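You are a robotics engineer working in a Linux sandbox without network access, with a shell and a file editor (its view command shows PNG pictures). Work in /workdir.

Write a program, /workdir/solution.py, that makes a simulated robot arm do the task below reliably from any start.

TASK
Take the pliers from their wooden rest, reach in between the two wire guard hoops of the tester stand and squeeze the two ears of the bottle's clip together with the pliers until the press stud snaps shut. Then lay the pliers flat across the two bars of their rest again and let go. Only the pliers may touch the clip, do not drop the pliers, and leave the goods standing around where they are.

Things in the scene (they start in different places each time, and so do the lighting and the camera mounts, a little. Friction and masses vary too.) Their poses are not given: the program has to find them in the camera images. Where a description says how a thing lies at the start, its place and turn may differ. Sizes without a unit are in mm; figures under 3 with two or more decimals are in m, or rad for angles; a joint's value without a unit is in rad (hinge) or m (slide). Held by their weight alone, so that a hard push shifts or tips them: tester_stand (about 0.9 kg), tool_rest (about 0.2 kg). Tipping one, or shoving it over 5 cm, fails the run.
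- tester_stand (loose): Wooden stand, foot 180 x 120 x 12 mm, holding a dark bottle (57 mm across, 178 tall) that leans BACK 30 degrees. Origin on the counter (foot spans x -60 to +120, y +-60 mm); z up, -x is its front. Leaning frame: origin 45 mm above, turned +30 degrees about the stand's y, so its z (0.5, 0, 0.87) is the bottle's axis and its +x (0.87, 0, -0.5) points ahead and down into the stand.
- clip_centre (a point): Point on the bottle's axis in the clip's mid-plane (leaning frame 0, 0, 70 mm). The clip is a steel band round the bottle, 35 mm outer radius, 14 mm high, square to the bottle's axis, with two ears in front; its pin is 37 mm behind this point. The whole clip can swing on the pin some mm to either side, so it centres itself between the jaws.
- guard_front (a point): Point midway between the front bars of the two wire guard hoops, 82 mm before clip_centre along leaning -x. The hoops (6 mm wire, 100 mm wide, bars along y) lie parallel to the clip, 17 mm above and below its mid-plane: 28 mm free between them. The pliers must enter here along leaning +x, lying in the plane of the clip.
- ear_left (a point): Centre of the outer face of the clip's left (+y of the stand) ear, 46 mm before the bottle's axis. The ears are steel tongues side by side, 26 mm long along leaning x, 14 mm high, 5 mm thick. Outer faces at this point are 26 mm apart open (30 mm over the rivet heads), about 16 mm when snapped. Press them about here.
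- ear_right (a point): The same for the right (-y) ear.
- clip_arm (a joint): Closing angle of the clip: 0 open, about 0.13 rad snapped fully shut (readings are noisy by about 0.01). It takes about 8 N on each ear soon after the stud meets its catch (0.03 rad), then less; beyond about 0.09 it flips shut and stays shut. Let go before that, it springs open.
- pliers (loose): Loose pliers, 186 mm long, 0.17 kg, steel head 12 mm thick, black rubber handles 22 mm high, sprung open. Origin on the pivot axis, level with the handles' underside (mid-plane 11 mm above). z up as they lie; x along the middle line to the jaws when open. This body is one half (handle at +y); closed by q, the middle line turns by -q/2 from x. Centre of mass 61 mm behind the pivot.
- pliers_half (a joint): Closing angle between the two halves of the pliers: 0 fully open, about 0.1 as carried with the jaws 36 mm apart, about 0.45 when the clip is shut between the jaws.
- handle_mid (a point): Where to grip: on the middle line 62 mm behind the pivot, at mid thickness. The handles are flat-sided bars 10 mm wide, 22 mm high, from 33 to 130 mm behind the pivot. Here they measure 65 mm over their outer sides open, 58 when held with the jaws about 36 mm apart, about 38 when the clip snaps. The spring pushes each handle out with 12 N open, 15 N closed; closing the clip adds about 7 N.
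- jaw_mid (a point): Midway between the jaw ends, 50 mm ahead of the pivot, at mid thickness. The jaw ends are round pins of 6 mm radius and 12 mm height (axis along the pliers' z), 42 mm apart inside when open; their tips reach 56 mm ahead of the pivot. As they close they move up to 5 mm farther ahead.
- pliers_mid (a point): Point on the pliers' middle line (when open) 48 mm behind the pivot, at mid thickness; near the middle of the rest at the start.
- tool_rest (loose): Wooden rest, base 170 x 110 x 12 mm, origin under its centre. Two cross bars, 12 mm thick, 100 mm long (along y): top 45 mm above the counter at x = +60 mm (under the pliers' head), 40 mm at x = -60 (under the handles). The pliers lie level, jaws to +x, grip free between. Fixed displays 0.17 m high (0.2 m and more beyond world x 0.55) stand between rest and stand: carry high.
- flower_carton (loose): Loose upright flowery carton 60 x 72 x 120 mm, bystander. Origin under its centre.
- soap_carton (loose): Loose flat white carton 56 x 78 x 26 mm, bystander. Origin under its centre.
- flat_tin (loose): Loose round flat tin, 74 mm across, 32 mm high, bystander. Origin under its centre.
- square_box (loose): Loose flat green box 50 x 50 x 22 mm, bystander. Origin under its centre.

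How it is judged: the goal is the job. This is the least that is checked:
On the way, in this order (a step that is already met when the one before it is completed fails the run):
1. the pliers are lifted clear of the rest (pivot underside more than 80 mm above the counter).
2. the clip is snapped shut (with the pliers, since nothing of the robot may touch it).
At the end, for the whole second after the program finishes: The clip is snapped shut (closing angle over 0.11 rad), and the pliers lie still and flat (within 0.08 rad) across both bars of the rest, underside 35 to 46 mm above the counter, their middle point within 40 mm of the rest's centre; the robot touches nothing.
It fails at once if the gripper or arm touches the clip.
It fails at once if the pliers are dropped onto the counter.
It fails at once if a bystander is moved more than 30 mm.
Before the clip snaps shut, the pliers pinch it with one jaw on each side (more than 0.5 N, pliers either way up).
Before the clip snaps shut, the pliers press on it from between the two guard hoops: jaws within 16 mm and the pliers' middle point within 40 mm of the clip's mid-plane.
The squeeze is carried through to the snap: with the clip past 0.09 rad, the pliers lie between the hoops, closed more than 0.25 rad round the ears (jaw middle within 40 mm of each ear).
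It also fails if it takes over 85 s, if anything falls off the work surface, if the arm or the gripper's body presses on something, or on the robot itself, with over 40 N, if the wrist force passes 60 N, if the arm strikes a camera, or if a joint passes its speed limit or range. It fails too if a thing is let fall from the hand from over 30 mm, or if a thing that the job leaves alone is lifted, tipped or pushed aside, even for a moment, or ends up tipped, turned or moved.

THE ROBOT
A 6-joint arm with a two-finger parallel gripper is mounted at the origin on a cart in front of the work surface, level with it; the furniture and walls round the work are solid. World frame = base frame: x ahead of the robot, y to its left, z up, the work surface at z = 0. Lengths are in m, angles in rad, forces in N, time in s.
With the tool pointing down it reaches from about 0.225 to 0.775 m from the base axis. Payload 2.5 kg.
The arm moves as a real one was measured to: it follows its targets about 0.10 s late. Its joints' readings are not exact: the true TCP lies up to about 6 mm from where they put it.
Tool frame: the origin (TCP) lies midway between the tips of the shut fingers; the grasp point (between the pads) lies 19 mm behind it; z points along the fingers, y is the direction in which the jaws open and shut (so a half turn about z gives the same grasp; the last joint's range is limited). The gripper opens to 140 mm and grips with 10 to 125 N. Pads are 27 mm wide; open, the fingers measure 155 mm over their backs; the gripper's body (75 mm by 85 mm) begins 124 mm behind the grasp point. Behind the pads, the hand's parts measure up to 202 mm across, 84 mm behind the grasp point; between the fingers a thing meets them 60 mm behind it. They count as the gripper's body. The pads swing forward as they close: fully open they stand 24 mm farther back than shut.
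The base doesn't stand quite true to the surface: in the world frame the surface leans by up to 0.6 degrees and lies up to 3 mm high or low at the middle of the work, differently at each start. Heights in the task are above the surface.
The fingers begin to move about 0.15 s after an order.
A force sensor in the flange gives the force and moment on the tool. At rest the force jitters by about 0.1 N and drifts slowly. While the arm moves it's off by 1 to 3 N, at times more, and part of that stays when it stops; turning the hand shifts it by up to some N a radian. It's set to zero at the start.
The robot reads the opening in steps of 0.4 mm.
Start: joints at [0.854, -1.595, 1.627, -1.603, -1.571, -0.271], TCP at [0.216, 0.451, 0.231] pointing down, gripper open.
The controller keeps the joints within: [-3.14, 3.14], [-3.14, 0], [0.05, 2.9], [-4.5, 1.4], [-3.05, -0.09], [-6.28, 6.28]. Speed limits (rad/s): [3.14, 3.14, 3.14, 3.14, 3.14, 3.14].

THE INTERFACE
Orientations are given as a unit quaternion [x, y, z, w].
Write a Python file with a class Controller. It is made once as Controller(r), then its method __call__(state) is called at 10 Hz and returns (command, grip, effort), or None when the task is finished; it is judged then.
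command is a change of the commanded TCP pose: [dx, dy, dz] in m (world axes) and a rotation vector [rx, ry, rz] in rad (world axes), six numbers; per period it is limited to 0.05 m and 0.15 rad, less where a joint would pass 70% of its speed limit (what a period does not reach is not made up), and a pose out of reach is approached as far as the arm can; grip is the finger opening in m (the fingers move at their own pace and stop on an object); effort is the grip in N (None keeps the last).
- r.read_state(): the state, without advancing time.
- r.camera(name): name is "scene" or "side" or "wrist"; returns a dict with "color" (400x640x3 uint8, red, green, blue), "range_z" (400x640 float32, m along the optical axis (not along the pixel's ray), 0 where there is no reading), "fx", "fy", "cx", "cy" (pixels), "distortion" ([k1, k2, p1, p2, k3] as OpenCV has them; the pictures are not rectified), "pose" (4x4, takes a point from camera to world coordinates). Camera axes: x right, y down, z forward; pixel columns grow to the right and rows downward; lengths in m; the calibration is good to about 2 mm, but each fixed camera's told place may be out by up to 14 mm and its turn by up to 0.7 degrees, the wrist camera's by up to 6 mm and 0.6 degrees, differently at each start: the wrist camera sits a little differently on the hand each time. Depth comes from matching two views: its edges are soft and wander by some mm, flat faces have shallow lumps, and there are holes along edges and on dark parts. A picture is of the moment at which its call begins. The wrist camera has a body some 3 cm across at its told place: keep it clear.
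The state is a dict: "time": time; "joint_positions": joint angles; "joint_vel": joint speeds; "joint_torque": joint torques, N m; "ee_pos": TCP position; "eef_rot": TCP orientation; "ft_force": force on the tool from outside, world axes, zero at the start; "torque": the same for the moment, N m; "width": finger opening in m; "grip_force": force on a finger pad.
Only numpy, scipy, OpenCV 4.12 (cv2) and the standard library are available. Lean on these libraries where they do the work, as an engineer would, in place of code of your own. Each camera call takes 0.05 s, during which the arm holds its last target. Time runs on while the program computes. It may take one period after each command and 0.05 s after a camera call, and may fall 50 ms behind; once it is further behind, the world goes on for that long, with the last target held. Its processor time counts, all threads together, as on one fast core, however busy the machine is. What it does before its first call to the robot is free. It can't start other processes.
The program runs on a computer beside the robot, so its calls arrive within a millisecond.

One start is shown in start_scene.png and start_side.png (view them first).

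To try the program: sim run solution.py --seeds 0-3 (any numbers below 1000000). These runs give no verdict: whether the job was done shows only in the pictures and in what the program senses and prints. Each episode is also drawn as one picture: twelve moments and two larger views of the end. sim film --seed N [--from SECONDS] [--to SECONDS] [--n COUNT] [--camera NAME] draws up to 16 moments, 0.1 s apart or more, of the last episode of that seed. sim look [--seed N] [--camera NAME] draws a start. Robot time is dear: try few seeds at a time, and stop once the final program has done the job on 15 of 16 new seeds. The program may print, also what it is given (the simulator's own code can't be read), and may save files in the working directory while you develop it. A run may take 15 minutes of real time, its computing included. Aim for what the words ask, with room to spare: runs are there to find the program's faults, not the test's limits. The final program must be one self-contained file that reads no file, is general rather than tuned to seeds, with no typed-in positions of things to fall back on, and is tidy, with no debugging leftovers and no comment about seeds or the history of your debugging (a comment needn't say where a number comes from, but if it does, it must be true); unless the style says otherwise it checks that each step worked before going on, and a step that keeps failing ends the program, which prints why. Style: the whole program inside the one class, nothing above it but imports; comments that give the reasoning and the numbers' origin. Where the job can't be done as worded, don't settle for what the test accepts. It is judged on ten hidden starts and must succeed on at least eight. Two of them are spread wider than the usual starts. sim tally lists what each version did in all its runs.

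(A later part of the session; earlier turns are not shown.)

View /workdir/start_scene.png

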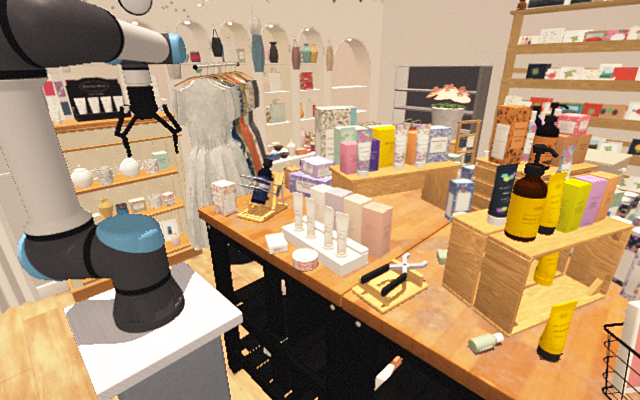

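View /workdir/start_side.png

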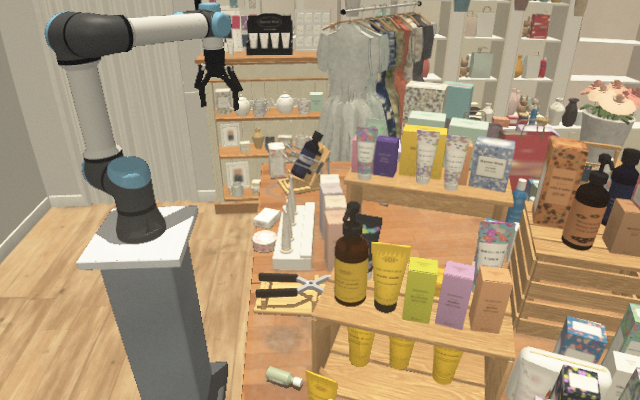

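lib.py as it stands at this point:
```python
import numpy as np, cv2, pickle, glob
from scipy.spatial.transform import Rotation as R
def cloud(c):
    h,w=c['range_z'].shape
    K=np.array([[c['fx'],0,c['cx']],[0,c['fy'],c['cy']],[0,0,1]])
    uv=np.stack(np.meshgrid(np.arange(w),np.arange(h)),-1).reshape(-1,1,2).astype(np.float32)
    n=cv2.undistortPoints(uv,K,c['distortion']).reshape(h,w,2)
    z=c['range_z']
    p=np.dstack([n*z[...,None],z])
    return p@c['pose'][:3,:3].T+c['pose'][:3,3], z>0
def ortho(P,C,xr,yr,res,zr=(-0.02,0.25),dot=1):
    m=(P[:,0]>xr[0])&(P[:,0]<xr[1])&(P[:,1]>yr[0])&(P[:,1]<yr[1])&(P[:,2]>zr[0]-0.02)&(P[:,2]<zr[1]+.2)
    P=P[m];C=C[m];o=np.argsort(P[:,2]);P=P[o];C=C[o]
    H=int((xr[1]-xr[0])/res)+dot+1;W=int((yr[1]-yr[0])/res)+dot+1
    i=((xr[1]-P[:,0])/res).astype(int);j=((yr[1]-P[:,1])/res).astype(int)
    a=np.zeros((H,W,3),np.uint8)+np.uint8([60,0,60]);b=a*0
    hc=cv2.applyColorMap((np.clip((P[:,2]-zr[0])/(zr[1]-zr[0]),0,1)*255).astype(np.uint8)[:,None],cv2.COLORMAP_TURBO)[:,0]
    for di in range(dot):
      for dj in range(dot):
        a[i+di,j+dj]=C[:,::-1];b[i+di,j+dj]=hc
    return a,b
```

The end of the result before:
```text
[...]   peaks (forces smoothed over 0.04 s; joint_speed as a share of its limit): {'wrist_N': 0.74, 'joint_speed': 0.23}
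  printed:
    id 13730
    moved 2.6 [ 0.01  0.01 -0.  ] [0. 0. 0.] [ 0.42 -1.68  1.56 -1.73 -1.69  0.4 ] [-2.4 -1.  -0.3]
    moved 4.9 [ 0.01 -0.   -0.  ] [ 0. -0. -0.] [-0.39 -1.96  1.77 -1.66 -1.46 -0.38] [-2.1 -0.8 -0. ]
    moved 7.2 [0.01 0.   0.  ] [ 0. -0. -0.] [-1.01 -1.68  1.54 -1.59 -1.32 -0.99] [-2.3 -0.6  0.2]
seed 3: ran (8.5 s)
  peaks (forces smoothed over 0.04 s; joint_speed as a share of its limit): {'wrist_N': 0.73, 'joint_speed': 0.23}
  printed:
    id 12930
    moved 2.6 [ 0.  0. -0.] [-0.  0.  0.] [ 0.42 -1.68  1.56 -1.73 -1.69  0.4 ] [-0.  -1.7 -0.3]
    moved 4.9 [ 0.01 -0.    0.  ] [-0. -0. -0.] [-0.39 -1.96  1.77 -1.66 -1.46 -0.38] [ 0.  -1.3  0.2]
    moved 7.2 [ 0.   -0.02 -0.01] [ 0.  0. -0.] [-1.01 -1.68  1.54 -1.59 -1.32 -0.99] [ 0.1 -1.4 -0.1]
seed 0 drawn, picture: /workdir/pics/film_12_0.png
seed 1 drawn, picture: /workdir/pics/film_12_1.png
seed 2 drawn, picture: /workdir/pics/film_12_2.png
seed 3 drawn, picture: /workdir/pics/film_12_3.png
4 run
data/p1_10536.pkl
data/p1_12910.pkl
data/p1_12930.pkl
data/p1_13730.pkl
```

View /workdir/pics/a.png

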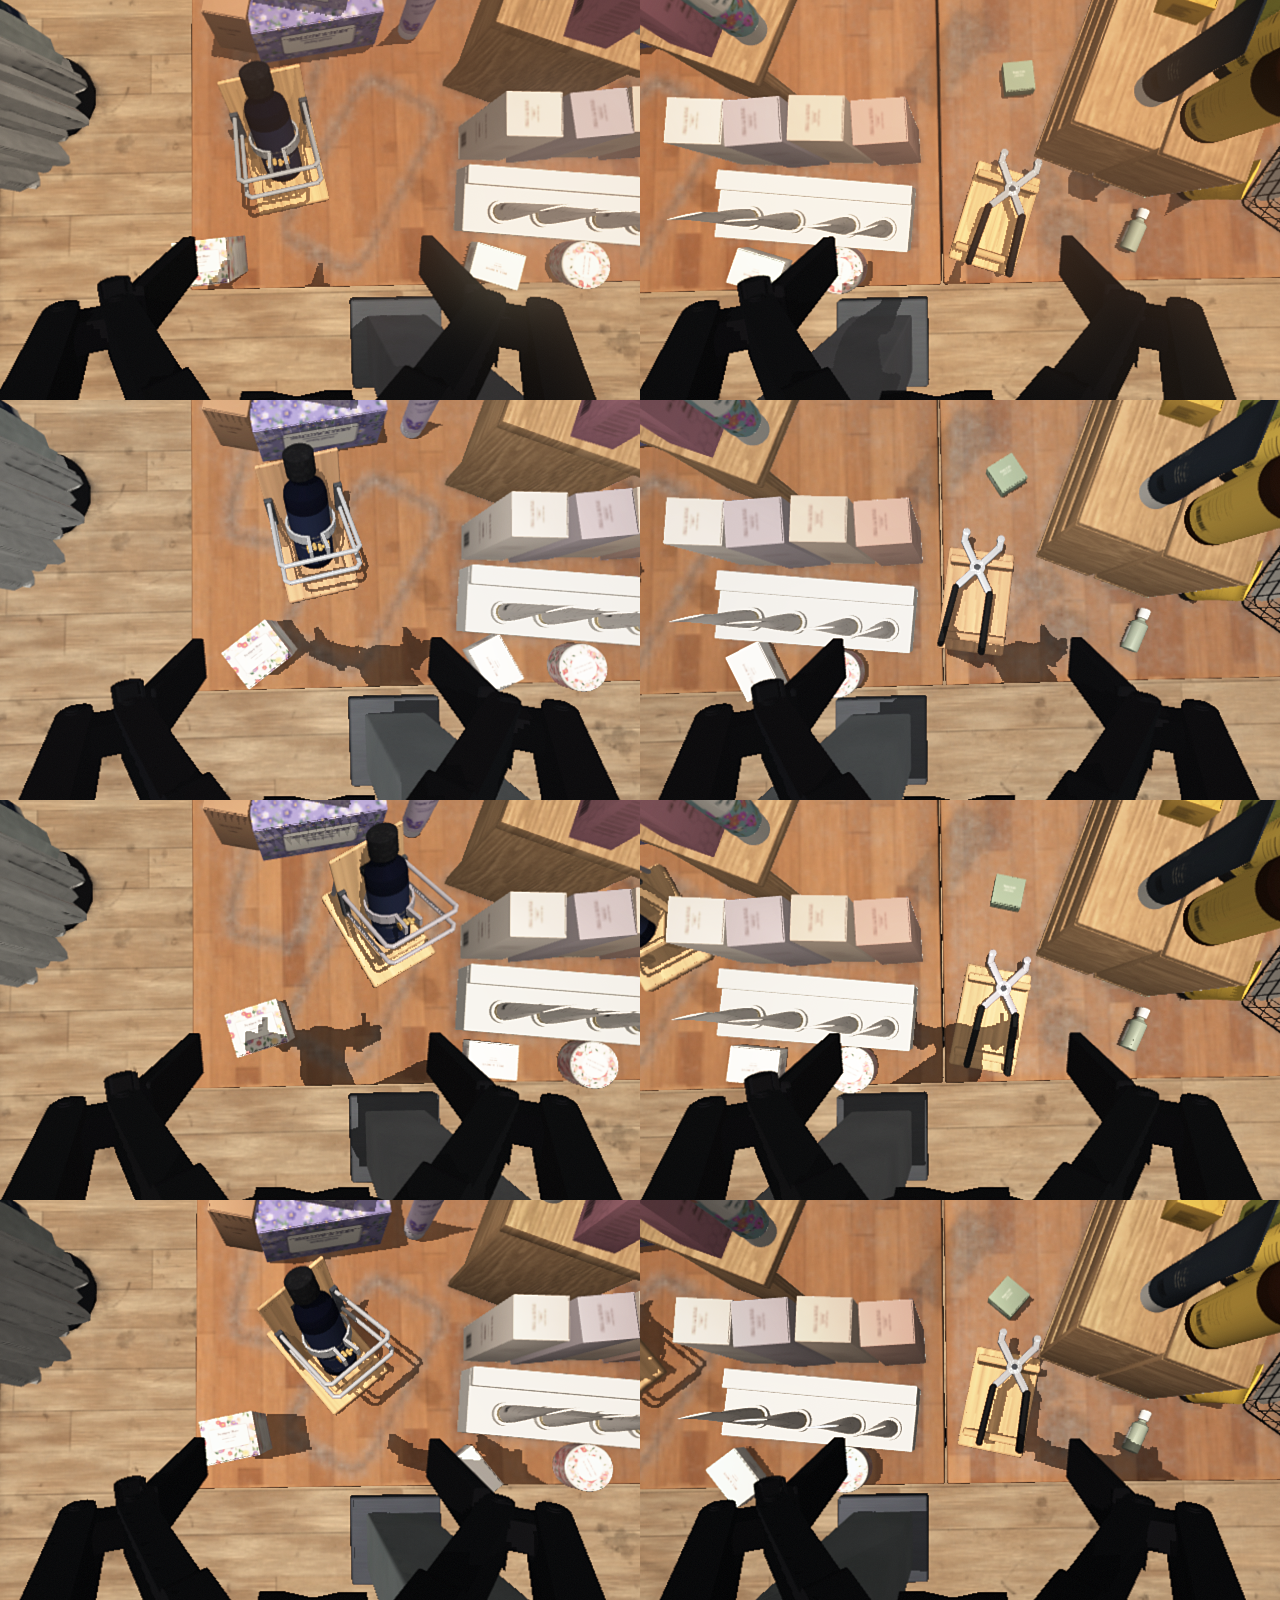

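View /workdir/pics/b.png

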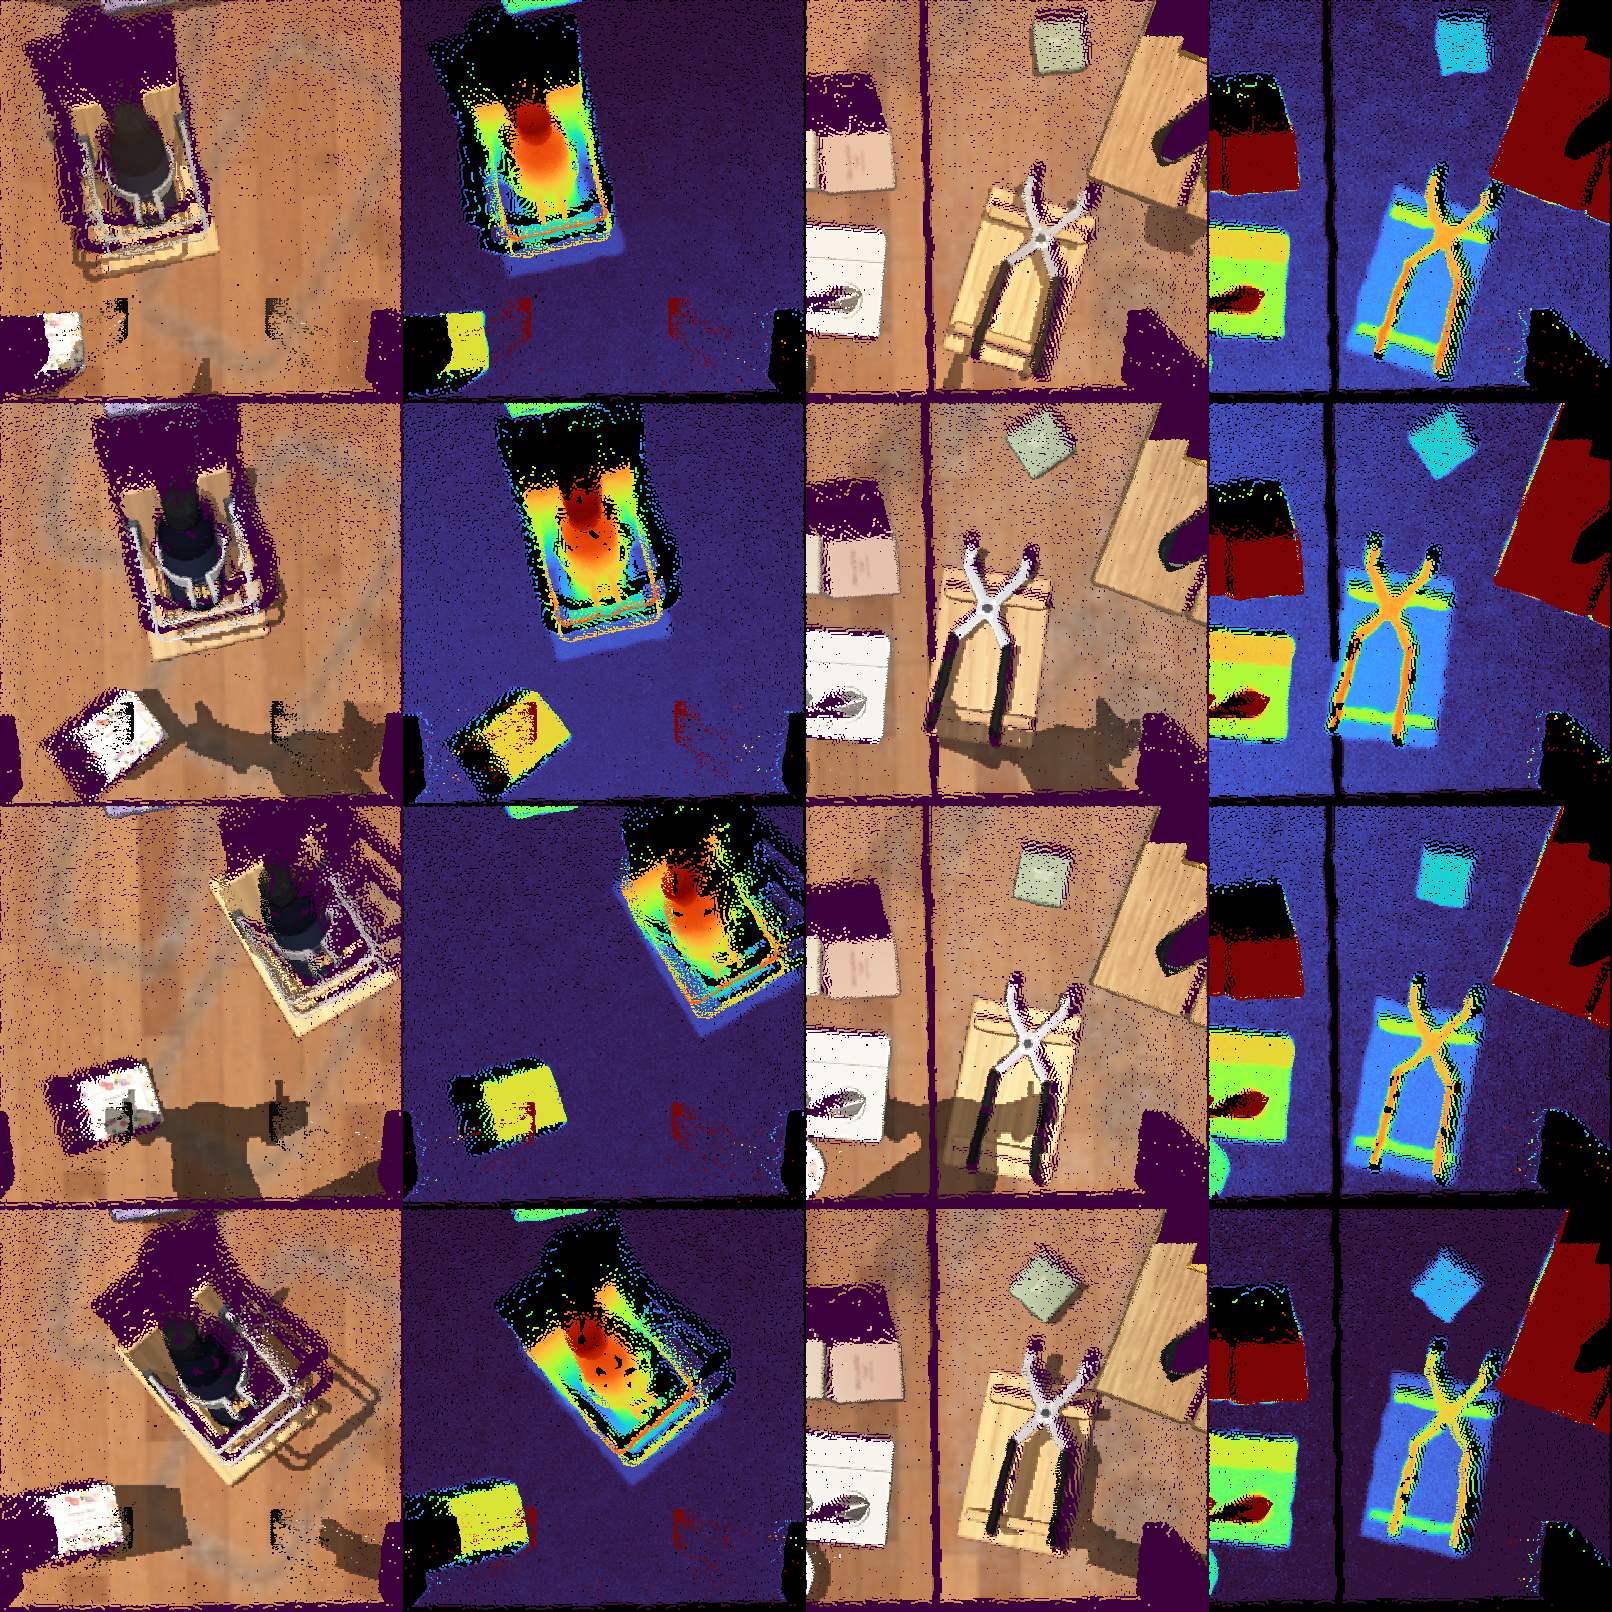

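```bash
cd /workdir; cp base.txt probe2.py; cat >> probe2.py <<'E'
    tag='p2'
    def body(s):
        cx,cy,yaw,px,py,pyaw={'10536':(.578,.362,13,.512,-.386,-16),'12910':(.597,.312,13,.544,-.332,-11),'12930':(.623,.197,32,.512,-.373,-11),'13730':(.573,.292,41,.546,-.39,-10)}[s.id]
        s.snap('start')
        yaw=np.radians(yaw);pyaw=np.radians(pyaw)
        L=R.from_euler('ZY',[yaw,np.pi/6]);c=np.array([cx,cy,.1056])
        yield from s.move([0.4,0.35,0.33],s.rot(yaw,0))
        yield from s.move(c+L.apply([-.12,0,.08]),s.rot(yaw,np.pi/6)); s.snap('a')
        yield from s.move(c+L.apply([-.13,0,.02]),s.rot(yaw,np.pi/6)); s.snap('b'); yield from s.wait(1); s.snap('b2')
        yield from s.move([0.45,0.2,0.33],s.rot(0,0))
        P=R.from_euler('Z',pyaw);p=np.array([px,py,.051])
        yield from s.move(p+P.apply([-.062,0,.27]),s.rot(pyaw,0))
        yield from s.move(p+P.apply([-.062,0,.09]),s.rot(pyaw,0)); s.snap('c')
        s.grip=0.09
        yield from s.move(p+P.apply([-.062,0,.03]),s.rot(pyaw,0)); s.snap('d')
E
sim run probe2.py --seeds 0-3; cat > v2.py <<'E'
from lib import *
D=[pickle.load(open(f,'rb')) for f in sorted(glob.glob('data/p2_*'))]
def dep(c,a=.15,b=.4):
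    z=c['range_z'];im=cv2.applyColorMap((np.clip((z-a)/(b-a),0,1)*255).astype(np.uint8),cv2.COLORMAP_TURBO);im[z==0]=0;return im
cv2.imwrite('pics/a.png',np.vstack([np.hstack([d['a']['color'][...,::-1],d['b']['color'][...,::-1],dep(d['b'])]) for d in D]))
cv2.imwrite('pics/b.png',np.vstack([np.hstack([d['start']['color'][...,::-1],d['d']['color'][...,::-1],dep(d['d'])]) for d in D]))
E
python3 v2.py
```

View /workdir/pics/a.png

View /workdir/pics/b.png

```text
seed 0: ran (13.55 s)
  peaks (forces smoothed over 0.04 s; joint_speed as a share of its limit): {'wrist_N': 1.58, 'joint_speed': 0.47}
  printed:
    id 12910
    moved 2.2 [-0.01  0.01  0.  ] [ 0.  0. -0.] [ 0.46 -1.5   1.27 -1.35 -1.57  0.24] [ 5.6 -3.8 -0.6]
    moved 3.7 [ 0.02 -0.   -0.03] [ 0.  0. -0.] [ 0.27 -0.75  0.42 -0.71 -1.55  0.04] [ 3.8 -4.4 -4.1]
    moved 4.5 [-0.    0.01  0.02] [-0. -0. -0.] [ 0.28 -0.94  0.86 -0.97 -1.55  0.04] [ 4.7 -4.5 -3.9]
    moved 6.2 [-0.    0.    0.02] [ 0. -0. -0.] [ 0.14 -1.59  1.37 -1.35 -1.57  0.14] [ 6.7 -5.7 -0.5]
    moved 9.8 [-0.    0.    0.01] [-0. -0. -0.] [-0.82 -1.38  1.16 -1.35 -1.57 -0.63] [ 7.  -7.5 -0. ]
    moved 11.3 [-0.01  0.01 -0.01] [ 0.  0. -0.] [-0.82 -1.37  1.62 -1.82 -1.57 -0.63] [ 6.6 -7.8  0.1]
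    moved 12.2 [-0.    0.01 -0.  ] [0. 0. 0.] [-0.82 -1.33  1.72 -1.97 -1.57 -0.63] [ 7.1 -7.7  0.3]
seed 1: ran (13.95 s)
  peaks (forces smoothed over 0.04 s; joint_speed as a share of its limit): {'wrist_N': 1.73, 'joint_speed': 0.51}
  printed:
    id 10536
    moved 2.2 [ 0.   -0.01 -0.01] [-0.  0. -0.] [ 0.46 -1.5   1.27 -1.35 -1.57  0.24] [-5.  -0.7 -0. ]
    moved 3.6 [ 0.02 -0.01 -0.04] [ 0.  0. -0.] [ 0.34 -0.72  0.35 -0.68 -1.51  0.1 ] [-2.5 -0.   0.7]
    moved 4.5 [-0.   -0.01  0.01] [ 0.  0. -0.] [ 0.35 -0.92  0.83 -0.96 -1.51  0.11] [-2.4 -0.2  0.9]
    moved 6.3 [-0.01  0.   -0.01] [ 0.  0. -0.] [ 0.14 -1.59  1.37 -1.35 -1.57  0.14] [-6.  -0.1 -0.5]
    moved 10.2 [-0. -0. -0.] [0. 0. 0.] [-0.92 -1.37  1.15 -1.35 -1.57 -0.64] [-7.4  0.8 -0.2]
    moved 11.8 [ 0. -0. -0.] [ 0. -0.  0.] [-0.92 -1.36  1.61 -1.81 -1.57 -0.64] [-7.   0.6  0.5]
    moved 12.6 [ 0.01  0.   -0.01] [0. 0. 0.] [-0.92 -1.32  1.71 -1.96 -1.57 -0.64] [-7.4  0.5  0.8]
seed 2: ran (14.25 s)
  peaks (forces smoothed over 0.04 s; joint_speed as a share of its limit): {'wrist_N': 1.54, 'joint_speed': 0.36}
  printed:
    id 13730
    moved 1.9 [ 0.01 -0.    0.  ] [ 0.  0. -0.] [ 0.46 -1.5   1.27 -1.35 -1.57 -0.25] [-1.  -0.7 -0.3]
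    moved 3.5 [ 0.01  0.   -0.02] [ 0.  0. -0.] [ 0.33 -0.9   0.68 -0.86 -1.76 -0.34] [-0.2 -0.5  0.3]
    moved 4.3 [-0.   -0.    0.02] [ 0. -0. -0.] [ 0.31 -1.03  1.02 -1.07 -1.77 -0.36] [ 0.1 -0.4  0.6]
    moved 6.7 [0.   0.01 0.01] [ 0. -0.  0.] [ 0.14 -1.59  1.37 -1.35 -1.57  0.14] [-1.7 -1.5 -0.7]
    moved 10.6 [ 0.01  0.01 -0.  ] [ 0. -0.  0.] [-0.88 -1.28  1.04 -1.33 -1.57 -0.71] [-2.2 -0.8 -0.2]
    moved 12.1 [ 0.01 -0.    0.  ] [ 0. -0.  0.] [-0.88 -1.29  1.51 -1.79 -1.57 -0.71] [-1.8 -1.3  0.8]
    moved 12.9 [ 0.01 -0.    0.01] [ 0. -0. -0.] [-0.88 -1.25  1.62 -1.94 -1.57 -0.71] [-2.4 -1.3  0.6]
seed 3: ran (14.45 s)
  peaks (forces smoothed over 0.04 s; joint_speed as a share of its limit): {'wrist_N': 1.53, 'joint_speed': 0.38}
  printed:
    id 12930
    moved 1.9 [0.   0.   0.01] [ 0. -0.  0.] [ 0.46 -1.5   1.27 -1.35 -1.57 -0.09] [-0.4 -0.9 -0.5]
    moved 4.0 [ 0.   -0.   -0.01] [-0.  0. -0.] [ 0.16 -0.86  0.61 -0.84 -1.76 -0.35] [-0.2 -0.5 -1.1]
    moved 4.8 [ 0.01 -0.01  0.01] [-0. -0. -0.] [ 0.14 -1.    0.98 -1.06 -1.77 -0.36] [ 0.2 -0.6 -0.8]
    moved 7.0 [ 0.01 -0.01  0.01] [-0. -0. -0.] [ 0.14 -1.59  1.37 -1.35 -1.57  0.14] [ 0.4 -1.8 -0.6]
    moved 10.8 [ 0.01 -0.    0.  ] [-0. -0. -0.] [-0.91 -1.38  1.17 -1.35 -1.57 -0.72] [-0.  -1.7 -0.6]
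    moved 12.2 [ 0.   -0.   -0.01] [-0.  0. -0.] [-0.91 -1.38  1.62 -1.82 -1.57 -0.72] [ 0.5 -2.2 -0.1]
    moved 13.1 [-0.    0.   -0.02] [0. 0. 0.] [-0.91 -1.33  1.73 -1.97 -1.57 -0.72] [ 0.1 -2.  -0.1]
seed 0 drawn, picture: /workdir/pics/film_16_0.png
seed 1 drawn, picture: /workdir/pics/film_16_1.png
seed 2 drawn, picture: /workdir/pics/film_16_2.png
seed 3 drawn, picture: /workdir/pics/film_16_3.png
4 run
```

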